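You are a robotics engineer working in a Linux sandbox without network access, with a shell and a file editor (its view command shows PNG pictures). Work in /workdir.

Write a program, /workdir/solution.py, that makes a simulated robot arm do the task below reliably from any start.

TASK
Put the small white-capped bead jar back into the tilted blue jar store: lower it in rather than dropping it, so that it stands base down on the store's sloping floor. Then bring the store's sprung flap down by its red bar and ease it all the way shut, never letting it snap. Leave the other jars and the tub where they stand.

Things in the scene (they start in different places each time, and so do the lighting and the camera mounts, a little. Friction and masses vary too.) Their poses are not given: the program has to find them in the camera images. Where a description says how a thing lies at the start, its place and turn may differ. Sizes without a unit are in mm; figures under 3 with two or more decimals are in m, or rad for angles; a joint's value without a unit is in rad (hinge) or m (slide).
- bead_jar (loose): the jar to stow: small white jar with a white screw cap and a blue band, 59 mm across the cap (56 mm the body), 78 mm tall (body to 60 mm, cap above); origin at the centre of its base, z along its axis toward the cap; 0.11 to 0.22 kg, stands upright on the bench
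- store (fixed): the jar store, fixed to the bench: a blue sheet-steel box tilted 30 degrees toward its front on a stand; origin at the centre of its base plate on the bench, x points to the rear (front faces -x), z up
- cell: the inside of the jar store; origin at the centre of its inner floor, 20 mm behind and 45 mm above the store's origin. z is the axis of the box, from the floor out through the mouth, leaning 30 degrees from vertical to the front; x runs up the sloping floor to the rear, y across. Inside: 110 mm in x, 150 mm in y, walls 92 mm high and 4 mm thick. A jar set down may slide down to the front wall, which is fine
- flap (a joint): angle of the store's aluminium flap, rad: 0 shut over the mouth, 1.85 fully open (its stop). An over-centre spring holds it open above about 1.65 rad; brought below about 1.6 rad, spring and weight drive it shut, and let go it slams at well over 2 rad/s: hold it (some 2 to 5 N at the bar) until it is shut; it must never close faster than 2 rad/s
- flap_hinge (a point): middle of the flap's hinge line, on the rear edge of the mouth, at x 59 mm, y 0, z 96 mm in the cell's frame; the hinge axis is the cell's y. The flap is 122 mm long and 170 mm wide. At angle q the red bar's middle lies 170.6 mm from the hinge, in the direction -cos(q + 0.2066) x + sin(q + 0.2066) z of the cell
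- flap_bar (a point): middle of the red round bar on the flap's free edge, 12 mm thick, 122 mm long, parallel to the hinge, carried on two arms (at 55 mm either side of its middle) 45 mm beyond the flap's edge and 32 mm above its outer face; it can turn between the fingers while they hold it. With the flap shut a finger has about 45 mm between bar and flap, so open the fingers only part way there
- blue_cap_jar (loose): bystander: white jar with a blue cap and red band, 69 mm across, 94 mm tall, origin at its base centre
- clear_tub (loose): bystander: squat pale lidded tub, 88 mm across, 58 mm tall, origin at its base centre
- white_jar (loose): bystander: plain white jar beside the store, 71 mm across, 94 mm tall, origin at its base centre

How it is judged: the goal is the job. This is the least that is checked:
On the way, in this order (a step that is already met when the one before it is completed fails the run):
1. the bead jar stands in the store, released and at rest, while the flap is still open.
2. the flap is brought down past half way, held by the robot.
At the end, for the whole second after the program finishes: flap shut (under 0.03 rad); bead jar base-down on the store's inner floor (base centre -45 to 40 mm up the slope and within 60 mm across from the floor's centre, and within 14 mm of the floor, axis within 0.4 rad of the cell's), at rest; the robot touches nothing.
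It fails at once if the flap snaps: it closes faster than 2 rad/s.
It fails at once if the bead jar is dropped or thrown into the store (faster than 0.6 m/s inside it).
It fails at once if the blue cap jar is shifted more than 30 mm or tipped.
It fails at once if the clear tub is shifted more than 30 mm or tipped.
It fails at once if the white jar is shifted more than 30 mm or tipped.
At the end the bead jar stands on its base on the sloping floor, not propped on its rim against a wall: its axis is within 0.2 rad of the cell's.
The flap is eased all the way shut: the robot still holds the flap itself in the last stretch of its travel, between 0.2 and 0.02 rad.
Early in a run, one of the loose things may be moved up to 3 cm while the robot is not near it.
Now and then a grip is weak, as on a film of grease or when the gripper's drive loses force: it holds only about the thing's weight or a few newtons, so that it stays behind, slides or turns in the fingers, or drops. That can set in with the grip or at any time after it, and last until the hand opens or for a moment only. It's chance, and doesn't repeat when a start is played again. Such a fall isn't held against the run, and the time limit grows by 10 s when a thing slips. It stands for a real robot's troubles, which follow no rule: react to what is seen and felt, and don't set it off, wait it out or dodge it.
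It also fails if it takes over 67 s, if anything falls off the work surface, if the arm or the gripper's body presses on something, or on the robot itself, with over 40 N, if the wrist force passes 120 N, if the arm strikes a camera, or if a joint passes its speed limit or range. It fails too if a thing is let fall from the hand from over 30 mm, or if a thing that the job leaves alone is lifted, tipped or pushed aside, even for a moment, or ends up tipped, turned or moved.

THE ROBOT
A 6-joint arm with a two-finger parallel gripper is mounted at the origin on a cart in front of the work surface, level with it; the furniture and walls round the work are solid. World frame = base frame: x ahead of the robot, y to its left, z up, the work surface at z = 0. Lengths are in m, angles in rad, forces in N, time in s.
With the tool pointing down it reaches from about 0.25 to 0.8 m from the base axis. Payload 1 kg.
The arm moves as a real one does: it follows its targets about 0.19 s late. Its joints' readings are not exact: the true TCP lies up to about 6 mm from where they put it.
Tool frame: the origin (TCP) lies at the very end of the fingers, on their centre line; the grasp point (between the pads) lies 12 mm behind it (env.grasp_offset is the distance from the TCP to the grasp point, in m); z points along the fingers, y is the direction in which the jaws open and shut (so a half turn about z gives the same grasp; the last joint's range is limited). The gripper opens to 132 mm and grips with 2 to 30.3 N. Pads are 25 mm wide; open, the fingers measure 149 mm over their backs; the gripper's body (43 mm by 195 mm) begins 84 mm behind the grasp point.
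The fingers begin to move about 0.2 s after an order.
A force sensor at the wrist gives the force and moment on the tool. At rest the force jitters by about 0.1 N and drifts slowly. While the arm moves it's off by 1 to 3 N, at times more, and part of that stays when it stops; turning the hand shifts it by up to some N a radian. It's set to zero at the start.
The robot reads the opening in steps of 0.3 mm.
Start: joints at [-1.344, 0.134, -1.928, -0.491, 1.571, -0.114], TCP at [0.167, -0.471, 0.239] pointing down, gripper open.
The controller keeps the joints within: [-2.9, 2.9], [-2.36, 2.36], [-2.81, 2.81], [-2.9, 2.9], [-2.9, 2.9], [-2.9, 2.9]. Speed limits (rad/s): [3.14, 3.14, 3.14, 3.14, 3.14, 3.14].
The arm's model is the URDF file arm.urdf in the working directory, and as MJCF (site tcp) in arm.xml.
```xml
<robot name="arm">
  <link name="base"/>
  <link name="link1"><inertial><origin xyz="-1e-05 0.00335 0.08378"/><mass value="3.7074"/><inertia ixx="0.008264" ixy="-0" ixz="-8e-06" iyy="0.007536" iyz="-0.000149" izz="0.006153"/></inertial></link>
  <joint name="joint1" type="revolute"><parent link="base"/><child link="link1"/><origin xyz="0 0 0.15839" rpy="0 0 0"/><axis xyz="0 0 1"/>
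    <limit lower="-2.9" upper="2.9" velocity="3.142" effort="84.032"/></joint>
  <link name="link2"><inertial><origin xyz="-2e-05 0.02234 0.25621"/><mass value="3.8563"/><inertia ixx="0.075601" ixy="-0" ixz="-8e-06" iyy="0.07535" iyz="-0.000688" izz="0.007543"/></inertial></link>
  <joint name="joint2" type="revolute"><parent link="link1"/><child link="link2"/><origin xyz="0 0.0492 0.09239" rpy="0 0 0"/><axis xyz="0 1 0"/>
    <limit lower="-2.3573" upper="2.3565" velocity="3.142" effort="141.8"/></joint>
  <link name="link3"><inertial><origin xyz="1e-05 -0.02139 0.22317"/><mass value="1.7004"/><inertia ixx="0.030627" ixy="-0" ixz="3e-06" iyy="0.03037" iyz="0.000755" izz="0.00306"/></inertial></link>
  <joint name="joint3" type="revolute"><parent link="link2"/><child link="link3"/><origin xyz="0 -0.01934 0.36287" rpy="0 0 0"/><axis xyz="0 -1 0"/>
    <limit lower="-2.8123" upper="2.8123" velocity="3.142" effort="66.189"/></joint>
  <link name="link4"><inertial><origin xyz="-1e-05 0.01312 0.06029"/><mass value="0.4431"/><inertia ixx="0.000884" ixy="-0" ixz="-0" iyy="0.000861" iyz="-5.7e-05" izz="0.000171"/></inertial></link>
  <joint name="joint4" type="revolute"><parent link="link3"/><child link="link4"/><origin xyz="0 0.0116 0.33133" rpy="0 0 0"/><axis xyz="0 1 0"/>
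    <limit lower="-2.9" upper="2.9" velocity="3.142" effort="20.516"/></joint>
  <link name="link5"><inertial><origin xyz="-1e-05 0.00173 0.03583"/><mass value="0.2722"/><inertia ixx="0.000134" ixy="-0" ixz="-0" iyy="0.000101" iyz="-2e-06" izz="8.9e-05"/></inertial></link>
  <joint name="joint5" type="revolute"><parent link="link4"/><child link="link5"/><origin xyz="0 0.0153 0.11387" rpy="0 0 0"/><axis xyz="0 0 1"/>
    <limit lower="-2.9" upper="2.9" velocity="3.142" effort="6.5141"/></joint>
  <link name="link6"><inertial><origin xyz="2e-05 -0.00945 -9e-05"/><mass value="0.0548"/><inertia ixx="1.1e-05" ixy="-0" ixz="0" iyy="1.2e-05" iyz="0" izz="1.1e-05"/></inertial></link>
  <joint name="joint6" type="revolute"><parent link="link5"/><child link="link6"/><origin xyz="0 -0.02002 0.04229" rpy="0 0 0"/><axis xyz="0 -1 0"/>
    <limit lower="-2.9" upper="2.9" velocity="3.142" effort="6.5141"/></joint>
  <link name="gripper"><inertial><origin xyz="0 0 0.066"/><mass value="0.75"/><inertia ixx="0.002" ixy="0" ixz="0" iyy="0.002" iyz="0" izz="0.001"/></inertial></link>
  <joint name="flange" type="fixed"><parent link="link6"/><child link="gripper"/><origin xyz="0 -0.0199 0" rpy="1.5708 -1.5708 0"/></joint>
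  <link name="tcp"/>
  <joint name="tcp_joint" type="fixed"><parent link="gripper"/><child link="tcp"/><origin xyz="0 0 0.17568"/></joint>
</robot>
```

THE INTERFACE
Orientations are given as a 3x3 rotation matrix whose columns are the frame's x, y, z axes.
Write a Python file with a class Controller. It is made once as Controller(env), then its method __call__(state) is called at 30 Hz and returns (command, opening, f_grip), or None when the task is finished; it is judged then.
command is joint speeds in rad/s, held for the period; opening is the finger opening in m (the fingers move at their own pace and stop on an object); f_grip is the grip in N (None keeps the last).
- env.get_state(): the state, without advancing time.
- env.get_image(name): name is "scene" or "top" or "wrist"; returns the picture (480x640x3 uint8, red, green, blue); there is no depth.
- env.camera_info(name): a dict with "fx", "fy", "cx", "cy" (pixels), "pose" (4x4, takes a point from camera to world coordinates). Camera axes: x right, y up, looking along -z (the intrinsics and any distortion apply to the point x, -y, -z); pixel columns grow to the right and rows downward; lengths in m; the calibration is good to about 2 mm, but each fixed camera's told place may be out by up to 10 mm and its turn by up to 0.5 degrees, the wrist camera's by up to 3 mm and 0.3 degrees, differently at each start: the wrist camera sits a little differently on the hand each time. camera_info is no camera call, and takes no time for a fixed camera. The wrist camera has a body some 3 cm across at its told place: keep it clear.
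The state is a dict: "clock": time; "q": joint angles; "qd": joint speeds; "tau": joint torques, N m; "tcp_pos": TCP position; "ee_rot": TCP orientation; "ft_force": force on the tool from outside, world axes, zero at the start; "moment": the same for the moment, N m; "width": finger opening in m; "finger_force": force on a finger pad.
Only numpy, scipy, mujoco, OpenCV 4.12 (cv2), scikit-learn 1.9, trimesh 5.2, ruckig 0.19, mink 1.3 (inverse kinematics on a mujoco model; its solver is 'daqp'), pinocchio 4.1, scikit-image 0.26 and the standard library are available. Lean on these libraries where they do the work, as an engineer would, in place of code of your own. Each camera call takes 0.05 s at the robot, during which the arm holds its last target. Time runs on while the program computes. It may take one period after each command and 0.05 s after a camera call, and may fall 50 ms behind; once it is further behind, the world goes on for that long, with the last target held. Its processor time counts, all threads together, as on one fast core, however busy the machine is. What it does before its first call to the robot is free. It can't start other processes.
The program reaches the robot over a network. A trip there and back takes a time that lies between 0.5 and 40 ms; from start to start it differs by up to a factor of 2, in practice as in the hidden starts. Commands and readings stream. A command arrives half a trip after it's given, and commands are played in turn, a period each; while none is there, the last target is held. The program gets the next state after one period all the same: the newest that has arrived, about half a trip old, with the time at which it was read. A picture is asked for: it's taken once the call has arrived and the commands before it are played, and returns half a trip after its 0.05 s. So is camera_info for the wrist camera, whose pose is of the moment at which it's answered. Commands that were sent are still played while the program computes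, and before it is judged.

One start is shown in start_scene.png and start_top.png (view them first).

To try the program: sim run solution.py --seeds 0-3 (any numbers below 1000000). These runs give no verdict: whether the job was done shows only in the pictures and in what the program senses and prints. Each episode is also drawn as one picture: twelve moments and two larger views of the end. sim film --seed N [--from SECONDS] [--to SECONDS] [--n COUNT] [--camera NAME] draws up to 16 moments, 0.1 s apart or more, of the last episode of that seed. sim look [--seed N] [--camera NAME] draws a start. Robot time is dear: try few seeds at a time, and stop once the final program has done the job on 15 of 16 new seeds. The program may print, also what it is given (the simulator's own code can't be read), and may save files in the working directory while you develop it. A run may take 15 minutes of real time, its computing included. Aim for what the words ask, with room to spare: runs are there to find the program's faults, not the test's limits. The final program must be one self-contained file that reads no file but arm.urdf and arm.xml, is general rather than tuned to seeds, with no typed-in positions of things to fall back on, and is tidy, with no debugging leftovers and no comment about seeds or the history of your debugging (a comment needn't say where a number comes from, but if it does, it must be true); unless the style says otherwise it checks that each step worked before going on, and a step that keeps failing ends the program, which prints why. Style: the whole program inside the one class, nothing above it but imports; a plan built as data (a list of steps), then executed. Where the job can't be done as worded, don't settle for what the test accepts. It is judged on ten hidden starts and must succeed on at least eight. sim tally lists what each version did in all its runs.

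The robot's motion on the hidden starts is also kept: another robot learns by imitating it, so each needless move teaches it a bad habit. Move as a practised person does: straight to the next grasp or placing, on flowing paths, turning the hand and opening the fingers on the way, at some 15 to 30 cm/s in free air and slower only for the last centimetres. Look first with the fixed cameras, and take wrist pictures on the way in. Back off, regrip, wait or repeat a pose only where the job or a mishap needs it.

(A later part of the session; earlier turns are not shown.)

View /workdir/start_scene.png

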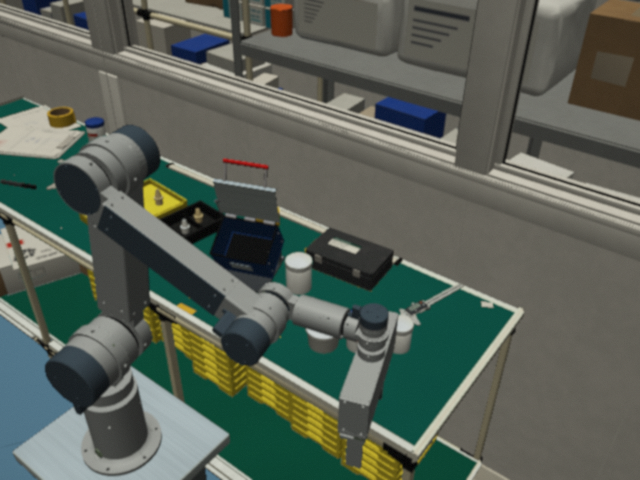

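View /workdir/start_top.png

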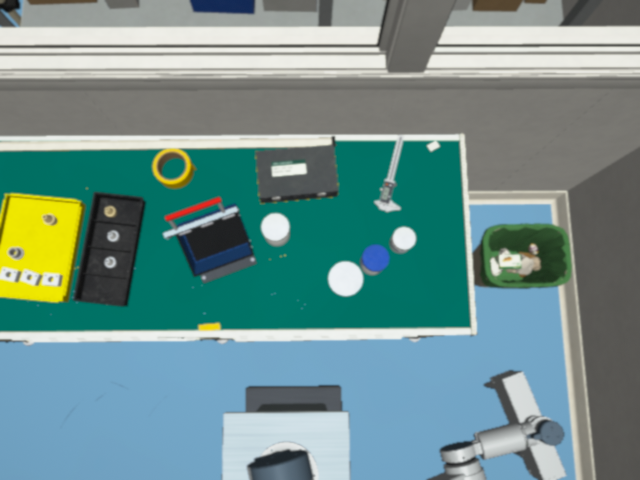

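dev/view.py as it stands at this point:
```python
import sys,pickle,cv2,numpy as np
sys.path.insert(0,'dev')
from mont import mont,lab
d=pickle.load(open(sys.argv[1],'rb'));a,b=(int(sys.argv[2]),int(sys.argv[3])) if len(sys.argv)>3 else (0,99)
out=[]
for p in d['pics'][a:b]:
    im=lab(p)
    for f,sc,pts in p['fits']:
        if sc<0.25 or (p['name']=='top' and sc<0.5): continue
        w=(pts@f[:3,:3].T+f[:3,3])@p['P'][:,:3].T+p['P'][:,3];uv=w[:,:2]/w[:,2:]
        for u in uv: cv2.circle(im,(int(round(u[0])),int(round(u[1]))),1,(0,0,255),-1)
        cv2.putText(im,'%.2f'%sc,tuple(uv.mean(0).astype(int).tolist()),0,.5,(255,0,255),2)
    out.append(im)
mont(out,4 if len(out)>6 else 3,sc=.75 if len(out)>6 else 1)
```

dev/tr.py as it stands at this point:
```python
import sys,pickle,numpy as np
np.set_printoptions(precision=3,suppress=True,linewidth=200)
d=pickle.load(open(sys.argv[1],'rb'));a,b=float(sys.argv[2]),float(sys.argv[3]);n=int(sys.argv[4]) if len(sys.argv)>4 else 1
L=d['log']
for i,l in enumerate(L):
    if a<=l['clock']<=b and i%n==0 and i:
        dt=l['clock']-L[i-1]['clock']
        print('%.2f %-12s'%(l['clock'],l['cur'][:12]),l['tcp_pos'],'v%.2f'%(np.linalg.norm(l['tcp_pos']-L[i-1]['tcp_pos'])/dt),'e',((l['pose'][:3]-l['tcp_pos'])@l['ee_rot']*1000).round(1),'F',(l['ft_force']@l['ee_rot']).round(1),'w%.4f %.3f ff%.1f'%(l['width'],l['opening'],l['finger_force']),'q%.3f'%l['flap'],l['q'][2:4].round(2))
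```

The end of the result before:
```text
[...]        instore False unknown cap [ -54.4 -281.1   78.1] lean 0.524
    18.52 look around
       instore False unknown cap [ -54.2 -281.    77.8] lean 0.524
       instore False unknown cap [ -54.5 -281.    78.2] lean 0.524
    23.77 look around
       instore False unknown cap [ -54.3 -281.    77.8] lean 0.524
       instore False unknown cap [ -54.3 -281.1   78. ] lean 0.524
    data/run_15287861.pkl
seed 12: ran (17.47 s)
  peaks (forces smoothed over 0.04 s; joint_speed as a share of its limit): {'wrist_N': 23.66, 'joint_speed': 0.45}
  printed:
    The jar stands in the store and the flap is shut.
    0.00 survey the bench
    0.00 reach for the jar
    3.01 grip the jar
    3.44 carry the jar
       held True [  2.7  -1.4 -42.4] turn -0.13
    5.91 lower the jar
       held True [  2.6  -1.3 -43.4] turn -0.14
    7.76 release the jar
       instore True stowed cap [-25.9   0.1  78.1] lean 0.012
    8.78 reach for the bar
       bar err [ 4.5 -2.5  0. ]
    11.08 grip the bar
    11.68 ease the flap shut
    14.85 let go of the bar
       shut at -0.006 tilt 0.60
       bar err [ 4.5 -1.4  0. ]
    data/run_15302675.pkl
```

```bash
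cd /workdir; python dev/view.py data/run_15260090.pkl 0 12; cp m.png m2.png; python dev/view.py data/run_15287861.pkl 0 6; python dev/tr.py data/run_15227398.pkl 7.2 8.3 1; python dev/tr.py data/run_15227398.pkl 18.3 19.3 1
```

View /workdir/m2.png

View /workdir/m.png

```text
7.21 reach for th [ 0.531 -0.111  0.051] v0.16 e [-0.3  0.5 22.4] F [0.6 0.1 0.4] w0.0881 0.088 ff0.0 q-0.053 [-1.98 -1.02]
7.24 reach for th [ 0.53  -0.111  0.046] v0.15 e [-0.2  0.3 17.9] F [-0.5 -0.1  1.2] w0.0881 0.088 ff0.0 q-0.073 [-1.98 -1.03]
7.28 grip the jar [ 0.53  -0.111  0.042] v0.13 e [-0.   0.2 13.7] F [0.2 0.1 0.9] w0.0881 0.081 ff0.0 q-0.090 [-1.98 -1.04]
7.31 grip the jar [ 0.53  -0.111  0.038] v0.11 e [0.1 0.  9.9] F [0.4 0.7 0.6] w0.0881 0.075 ff0.0 q-0.104 [-1.98 -1.05]
7.34 grip the jar [ 0.53  -0.111  0.035] v0.09 e [ 0.2 -0.1  7. ] F [0.5 0.2 0.5] w0.0881 0.068 ff0.0 q-0.115 [-1.98 -1.06]
7.38 grip the jar [ 0.53  -0.111  0.033] v0.07 e [ 0.2 -0.1  4.8] F [0.7 0.2 0.9] w0.0881 0.061 ff0.0 q-0.123 [-1.98 -1.06]
7.41 grip the jar [ 0.53  -0.111  0.031] v0.04 e [ 0.2 -0.1  3.3] F [-0.3  0.1  0.6] w0.0881 0.055 ff0.0 q-0.129 [-1.98 -1.07]
7.44 grip the jar [ 0.53  -0.111  0.03 ] v0.03 e [0.1 0.  2.4] F [-0.3  0.3  0.7] w0.0881 0.048 ff0.0 q-0.132 [-1.98 -1.07]
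7.47 grip the jar [ 0.53  -0.111  0.03 ] v0.02 e [-0.1  0.2  1.9] F [-0.2  0.6  0.7] w0.0881 0.041 ff0.0 q-0.134 [-1.98 -1.07]
7.51 grip the jar [ 0.53  -0.111  0.03 ] v0.01 e [-0.2  0.3  1.7] F [-0.   0.3  0.4] w0.0855 0.035 ff0.0 q-0.135 [-1.98 -1.07]
7.54 grip the jar [ 0.531 -0.111  0.03 ] v0.01 e [-0.3  0.4  1.6] F [0.  0.3 0.3] w0.0807 0.028 ff0.0 q-0.136 [-1.98 -1.07]
7.58 grip the jar [ 0.531 -0.111  0.03 ] v0.00 e [-0.4  0.4  1.5] F [-0.2  0.1  0.1] w0.0752 0.021 ff0.0 q-0.136 [-1.98 -1.08]
7.61 grip the jar [ 0.531 -0.111  0.029] v0.00 e [-0.5  0.5  1.5] F [0.  0.1 0. ] w0.0689 0.015 ff0.0 q-0.136 [-1.98 -1.08]
7.64 grip the jar [ 0.531 -0.111  0.029] v0.00 e [-0.5  0.5  1.5] F [0.  0.1 0.3] w0.0626 0.008 ff0.0 q-0.137 [-1.98 -1.08]
7.67 grip the jar [ 0.531 -0.111  0.029] v0.00 e [-0.5  0.5  1.4] F [ 1.   1.6 -0. ] w0.0563 0.001 ff15.4 q-0.137 [-1.98 -1.08]
7.71 carry the ja [ 0.531 -0.111  0.029] v0.00 e [-0.6  0.6  1.4] F [-0.6  0.3 -1.2] w0.0558 0.000 ff30.0 q-0.137 [-1.98 -1.08]
7.74 carry the ja [ 0.531 -0.111  0.029] v0.00 e [-0.6  0.6  1.1] F [-0.3  0.4 -1.6] w0.0558 0.000 ff30.0 q-0.137 [-1.98 -1.08]
7.78 carry the ja [ 0.531 -0.111  0.029] v0.00 e [-0.6  0.6  0.6] F [-0.4  0.5 -2.2] w0.0558 0.000 ff30.0 q-0.137 [-1.98 -1.08]
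7.81 carry the ja [ 0.531 -0.111  0.029] v0.00 e [-0.6  0.6 -0.6] F [-0.4  0.7 -2.5] w0.0558 0.000 ff30.0 q-0.137 [-1.98 -1.08]
7.84 carry the ja [ 0.531 -0.111  0.029] v0.00 e [-0.6  0.7 -2.5] F [-0.3  0.5 -2.7] w0.0558 0.000 ff30.0 q-0.137 [-1.98 -1.08]
7.88 carry the ja [ 0.531 -0.111  0.029] v0.00 e [-0.6  0.6 -5.3] F [-0.2  0.1  0.4] w0.0560 0.000 ff21.9 q-0.137 [-1.98 -1.08]
7.91 carry the ja [ 0.531 -0.111  0.029] v0.00 e [-0.6  0.6 -8.9] F [-0.6 -0.3  0.5] w0.0558 0.000 ff17.5 q-0.137 [-1.98 -1.08]
7.94 carry the ja [ 0.531 -0.111  0.029] v0.00 e [ -0.6   0.6 -13.5] F [-0.4 -0.1 -0.6] w0.0558 0.000 ff16.6 q-0.137 [-1.98 -1.08]
7.97 carry the ja [ 0.531 -0.111  0.029] v0.01 e [ -0.4   0.4 -19. ] F [ 0.3 -0.5 -1.2] w0.0558 0.000 ff16.4 q-0.137 [-1.98 -1.08]
8.01 carry the ja [ 0.53  -0.111  0.029] v0.02 e [  0.1  -0.1 -25.3] F [ 0.3 -0.1  1.9] w0.0558 0.000 ff16.3 q-0.136 [-1.98 -1.07]
8.04 carry the ja [ 0.529 -0.111  0.03 ] v0.04 e [  0.7  -0.7 -31.7] F [0.3 0.3 2.7] w0.0558 0.000 ff16.3 q-0.132 [-1.98 -1.06]
8.07 carry the ja [ 0.528 -0.11   0.032] v0.06 e [  1.   -1.1 -37.7] F [-0.1 -0.4  2.4] w0.0558 0.000 ff16.3 q-0.124 [-1.98 -1.06]
8.11 carry the ja [ 0.528 -0.11   0.035] v0.10 e [  1.1  -1.2 -42.9] F [-0.5  0.7  2.8] w0.0555 0.000 ff16.3 q-0.111 [-1.98 -1.05]
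8.14 carry the ja [ 0.528 -0.11   0.04 ] v0.13 e [  1.1  -1.2 -47.5] F [-0.5 -0.1  2.2] w0.0558 0.000 ff16.5 q-0.094 [-1.98 -1.03]
8.18 carry the ja [ 0.528 -0.11   0.045] v0.16 e [  1.2  -1.2 -51.6] F [0.2 0.2 2.5] w0.0558 0.000 ff16.3 q-0.074 [-1.98 -1.02]
8.21 carry the ja [ 0.528 -0.11   0.051] v0.17 e [  1.4  -1.4 -55.2] F [ 0.8 -0.5  2.4] w0.0558 0.000 ff16.3 q-0.051 [-1.98 -1.  ]
8.24 carry the ja [ 0.527 -0.11   0.057] v0.19 e [  1.8  -1.8 -58.3] F [ 0.6 -0.9  2.2] w0.0558 0.000 ff16.3 q-0.026 [-1.98 -0.99]
8.28 carry the ja [ 0.526 -0.11   0.064] v0.20 e [  2.2  -2.2 -60.9] F [0.5 0.1 2.8] w0.0558 0.000 ff16.3 q0.003 [-1.98 -0.97]
18.32 ease the fla [0.47  0.212 0.1  ] v0.05 e [ 0.7 -2.8  7.6] F [-5.4 -2.1 -0.2] w0.0116 0.000 ff30.0 q0.092 [-2.35 -2.31]
18.36 ease the fla [0.471 0.212 0.099] v0.04 e [ 0.7 -2.4  7. ] F [-5.1 -2.3 -0.4] w0.0116 0.000 ff30.0 q0.084 [-2.35 -2.32]
18.39 ease the fla [0.471 0.212 0.097] v0.04 e [ 0.7 -2.2  6.6] F [-5.4 -2.2 -0.4] w0.0116 0.000 ff30.0 q0.077 [-2.35 -2.32]
18.43 ease the fla [0.471 0.212 0.096] v0.03 e [ 0.7 -2.   6.4] F [-5.6 -2.9 -0.9] w0.0116 0.000 ff30.0 q0.071 [-2.35 -2.32]
18.46 ease the fla [0.471 0.212 0.096] v0.03 e [ 0.7 -1.9  6.2] F [-5.1 -3.  -0.7] w0.0116 0.000 ff30.0 q0.065 [-2.35 -2.32]
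18.49 ease the fla [0.472 0.212 0.095] v0.03 e [ 0.7 -1.8  6.1] F [-4.7 -3.3 -0.6] w0.0116 0.000 ff30.0 q0.060 [-2.34 -2.32]
18.52 ease the fla [0.472 0.212 0.094] v0.02 e [ 0.7 -1.7  6.1] F [-5.1 -3.3 -1.1] w0.0116 0.000 ff30.0 q0.056 [-2.34 -2.33]
18.56 ease the fla [0.472 0.212 0.093] v0.02 e [ 0.7 -1.6  6. ] F [-4.6 -3.  -1.2] w0.0116 0.000 ff30.0 q0.051 [-2.34 -2.33]
18.59 ease the fla [0.472 0.212 0.092] v0.02 e [ 0.7 -1.6  6. ] F [-4.4 -3.1 -1.1] w0.0116 0.000 ff30.0 q0.047 [-2.34 -2.33]
18.62 ease the fla [0.472 0.212 0.092] v0.02 e [ 0.7 -1.5  6. ] F [-4.8 -3.9 -1. ] w0.0116 0.000 ff30.0 q0.042 [-2.34 -2.33]
18.66 ease the fla [0.472 0.213 0.091] v0.02 e [ 0.7 -1.5  6. ] F [-4.5 -4.  -1.1] w0.0116 0.000 ff30.0 q0.038 [-2.34 -2.33]
18.69 ease the fla [0.473 0.213 0.09 ] v0.02 e [ 0.7 -1.4  6. ] F [-4.6 -3.8 -1.1] w0.0116 0.000 ff30.0 q0.033 [-2.34 -2.33]
18.73 ease the fla [0.473 0.213 0.089] v0.02 e [ 0.7 -1.4  5.9] F [-4.4 -3.8 -1.5] w0.0116 0.000 ff30.0 q0.029 [-2.33 -2.33]
18.76 ease the fla [0.473 0.213 0.089] v0.02 e [ 0.7 -1.4  5.9] F [-4.2 -3.9 -1.4] w0.0116 0.000 ff30.0 q0.025 [-2.33 -2.33]
18.79 ease the fla [0.473 0.213 0.088] v0.02 e [ 0.7 -1.4  5.9] F [-3.9 -3.5 -1.8] w0.0116 0.000 ff30.0 q0.020 [-2.33 -2.34]
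18.82 let go of th [0.473 0.213 0.088] v0.01 e [-0.   0.4 -0.9] F [ -4.2  -7.5 -16. ] w0.0116 0.036 ff30.0 q0.019 [-2.33 -2.34]
18.86 let go of th [0.473 0.213 0.088] v0.00 e [-0.   0.4 -1. ] F [ -3.8  -6.2 -19.7] w0.0116 0.036 ff30.0 q0.019 [-2.33 -2.34]
18.89 let go of th [0.474 0.213 0.088] v0.00 e [-0.   0.3 -1. ] F [ -4.1  -6.5 -24. ] w0.0116 0.036 ff30.0 q0.019 [-2.33 -2.35]
18.93 let go of th [0.474 0.213 0.088] v0.00 e [-0.   0.3 -1. ] F [ -4.2  -6.9 -22.6] w0.0116 0.036 ff30.0 q0.019 [-2.33 -2.35]
18.96 let go of th [0.474 0.213 0.088] v0.00 e [-0.   0.3 -1. ] F [ -4.5  -6.9 -22.7] w0.0116 0.036 ff30.0 q0.019 [-2.33 -2.35]
18.99 let go of th [0.473 0.213 0.088] v0.00 e [-0.   0.3 -0.9] F [ -4.3  -8.8 -18.1] w0.0116 0.036 ff30.0 q0.019 [-2.33 -2.35]
19.02 let go of th [0.473 0.213 0.088] v0.00 e [-0.   0.3 -0.9] F [ -4.8  -5.8 -12.6] w0.0116 0.036 ff30.0 q0.019 [-2.33 -2.34]
19.06 let go of th [0.473 0.214 0.088] v0.04 e [-1.2  0.5 -1.1] F [ 2.1 -1.7 -0.4] w0.0142 0.036 ff0.0 q0.018 [-2.33 -2.34]
19.09 let go of th [0.473 0.214 0.088] v0.00 e [-1.3  0.5 -1.2] F [ 0.6 -1.9 -0.3] w0.0197 0.036 ff0.0 q0.017 [-2.33 -2.34]
19.12 let go of th [0.473 0.214 0.088] v0.01 e [-1.3  0.3 -1.3] F [ 0.6 -1.9 -0.3] w0.0266 0.036 ff0.0 q0.019 [-2.33 -2.34]
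19.16 let go of th [0.473 0.214 0.088] v0.01 e [-1.4  0.  -1.7] F [ 0.5 -2.1 -0.5] w0.0313 0.036 ff0.0 q0.020 [-2.33 -2.34]
19.19 let go of th [0.473 0.214 0.088] v0.01 e [-1.5 -0.2 -2.7] F [ 0.7 -1.8 -0.3] w0.0337 0.036 ff0.0 q0.021 [-2.33 -2.34]
19.23 let go of th [0.473 0.214 0.089] v0.01 e [-1.5 -0.4 -4.4] F [ 0.7 -1.9 -0.3] w0.0350 0.036 ff0.0 q0.023 [-2.33 -2.34]
19.26 let go of th [0.473 0.214 0.089] v0.01 e [-1.6 -0.4 -6.9] F [ 0.7 -1.7  0.2] w0.0355 0.036 ff0.0 q0.024 [-2.33 -2.34]
19.29 let go of th [0.473 0.214 0.089] v0.01 e [ -1.6  -0.4 -10.2] F [ 0.7 -1.8 -0. ] w0.0358 0.036 ff0.0 q0.026 [-2.33 -2.34]
```

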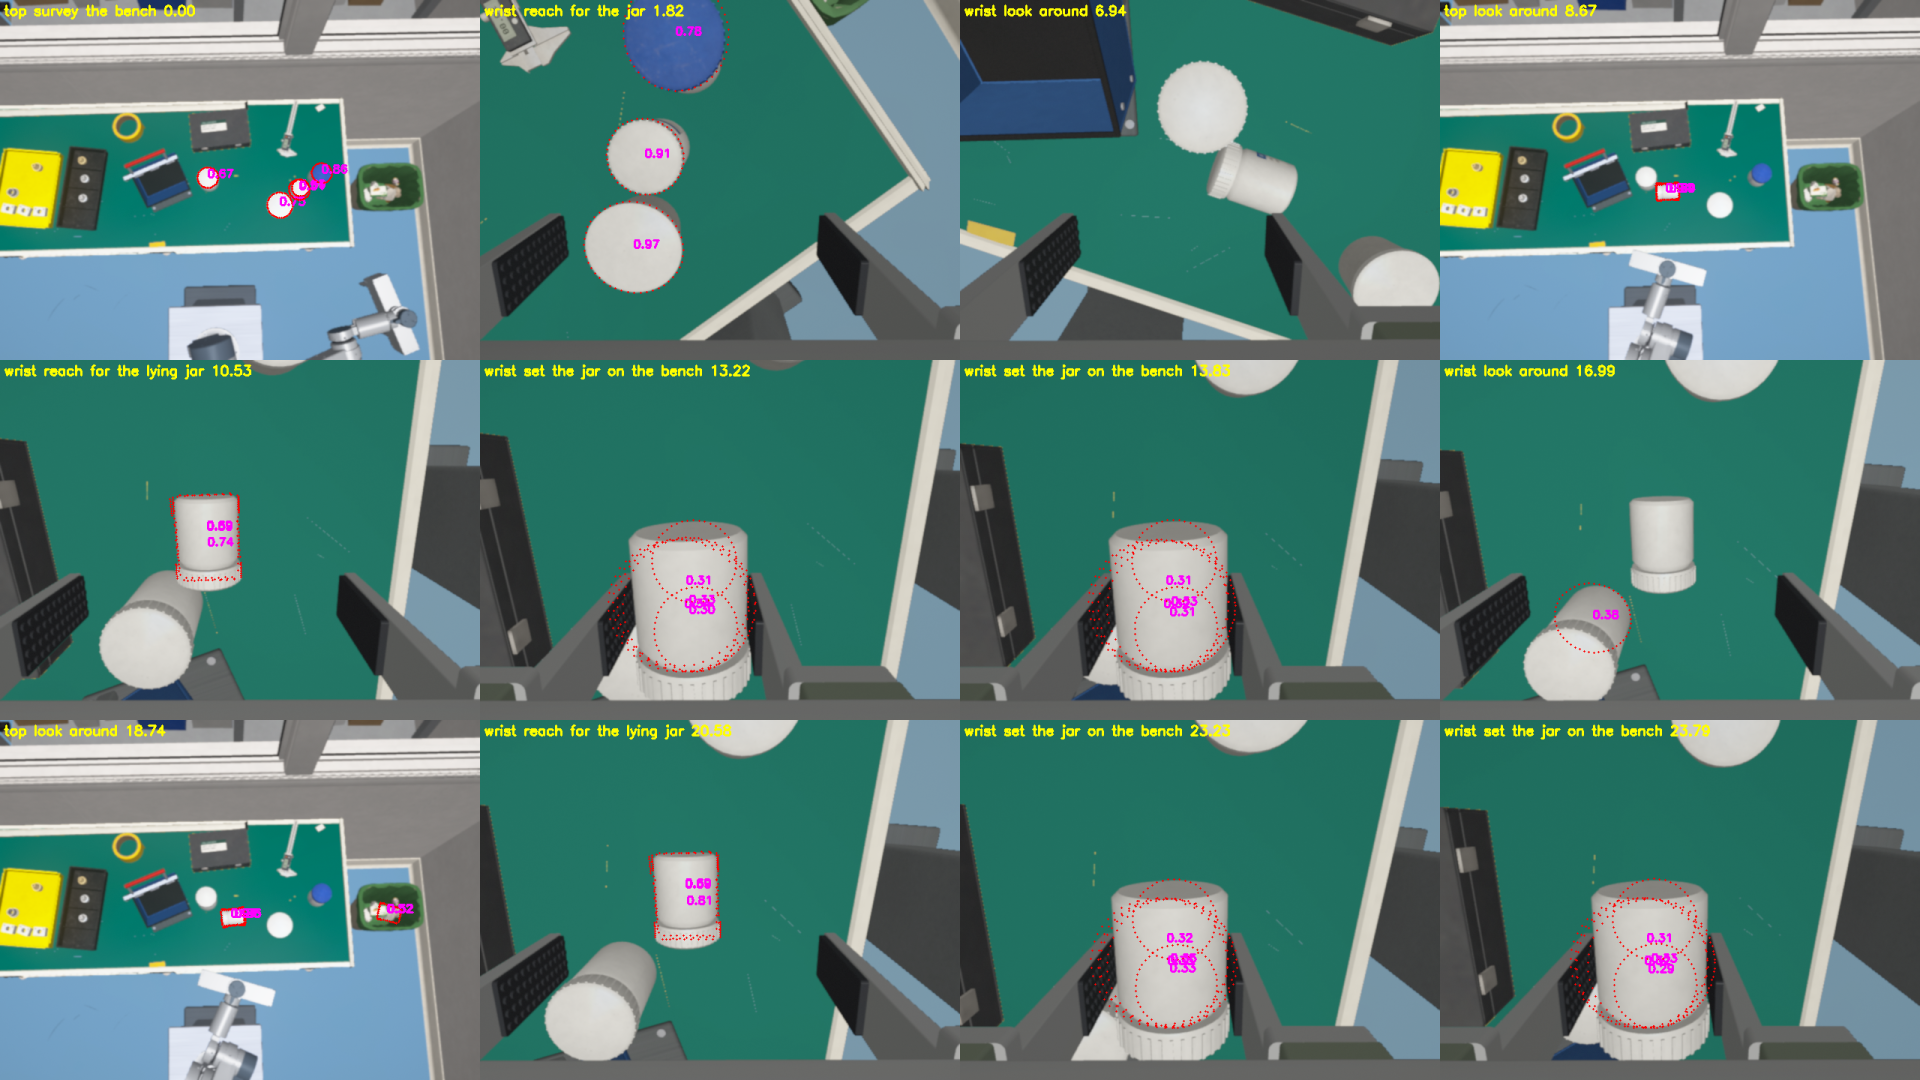

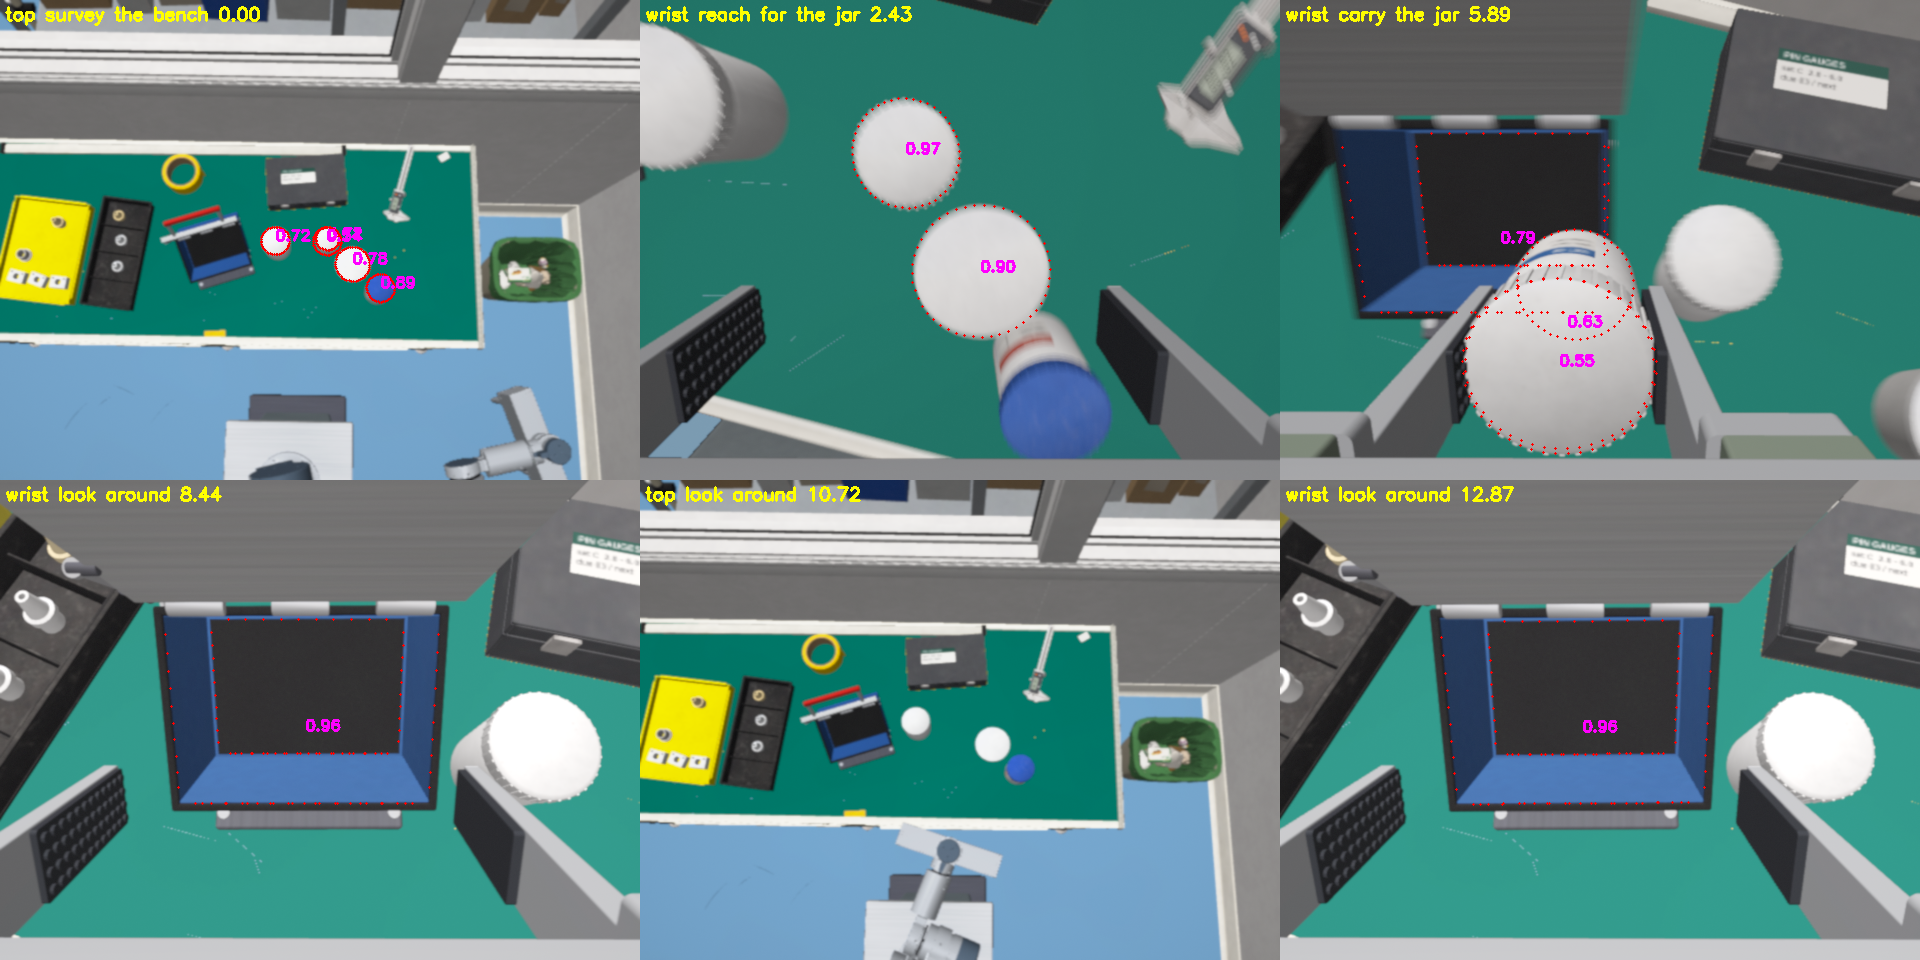

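```bash
cd /workdir; cat > dev/grips.py <<'E'
import sys,pickle,numpy as np,itertools
for f in sys.argv[1:]:
    L=pickle.load(open(f,'rb'))['log'];o=[]
    for k,g in itertools.groupby(L,lambda l:l['opening']==0):
        g=[l for l in g if k and not l['cur'].startswith('grip')][2:]
        if len(g)>5:
            ff=np.array([l['finger_force'] for l in g]);w=np.array([l['width'] for l in g])
            o.append('%s@%.1f ff%.0f/%.0f/%.0f w%.1f-%.1f'%(g[0]['cur'][:4],g[0]['clock'],ff.min(),np.median(ff),ff.max(),w.min()*1e3,w.max()*1e3))
    print(f[9:17],' | '.join(o))
E
python dev/grips.py data/run_*.pkl
```

```text
14786906 carr@3.3 ff28/28/28 w56.0-56.0 | ease@11.7 ff27/28/28 w10.8-10.8
14807772 carr@3.7 ff13/28/28 w55.5-55.8 | set @11.9 ff28/28/28 w55.5-55.5 | carr@19.7 ff28/28/28 w55.5-55.5 | set @26.9 ff28/28/28 w55.5-55.5
14970747 carr@3.4 ff30/30/30 w55.2-55.2 | ease@11.4 ff29/30/31 w10.8-11.0
14974275 carr@3.3 ff30/30/30 w55.2-55.2 | ease@12.2 ff30/30/30 w10.8-10.8
14995309 carr@3.3 ff30/30/30 w56.0-56.0 | carr@12.4 ff30/30/30 w56.0-56.0 | carr@20.9 ff30/30/30 w56.0-56.0 | carr@29.3 ff30/30/30 w56.0-56.0
14996597 carr@3.3 ff30/30/30 w55.5-55.5 | carr@15.5 ff30/30/30 w55.8-55.8 | carr@24.1 ff30/30/30 w55.8-55.8 | carr@32.8 ff30/30/30 w55.2-55.2
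15127276 carr@3.4 ff30/30/30 w55.5-55.5 | ease@11.6 ff30/30/30 w10.8-10.8
15127337 carr@3.2 ff30/30/30 w56.0-56.0 | ease@11.4 ff30/30/30 w10.8-10.8
15127998 carr@3.5 ff30/30/30 w55.8-55.8 | ease@11.6 ff30/30/30 w10.8-11.6
15129129 carr@3.5 ff30/30/30 w55.8-55.8 | ease@11.9 ff28/30/30 w10.8-11.0
15227398 carr@3.8 ff0/0/30 w41.6-63.9 | carr@7.8 ff16/30/30 w55.5-56.0 | ease@15.9 ff30/30/30 w11.3-11.6
15260090 carr@3.4 ff0/30/30 w47.1-62.1 | set @12.4 ff30/30/30 w55.0-55.0 | set @22.5 ff30/30/30 w55.0-55.0 | set @32.4 ff30/30/30 w55.0-55.0
15287861 carr@4.1 ff0/30/30 w47.1-62.1
15302675 carr@3.5 ff2/2/2 w55.8-56.0 | ease@11.8 ff29/30/31 w10.8-11.6
```

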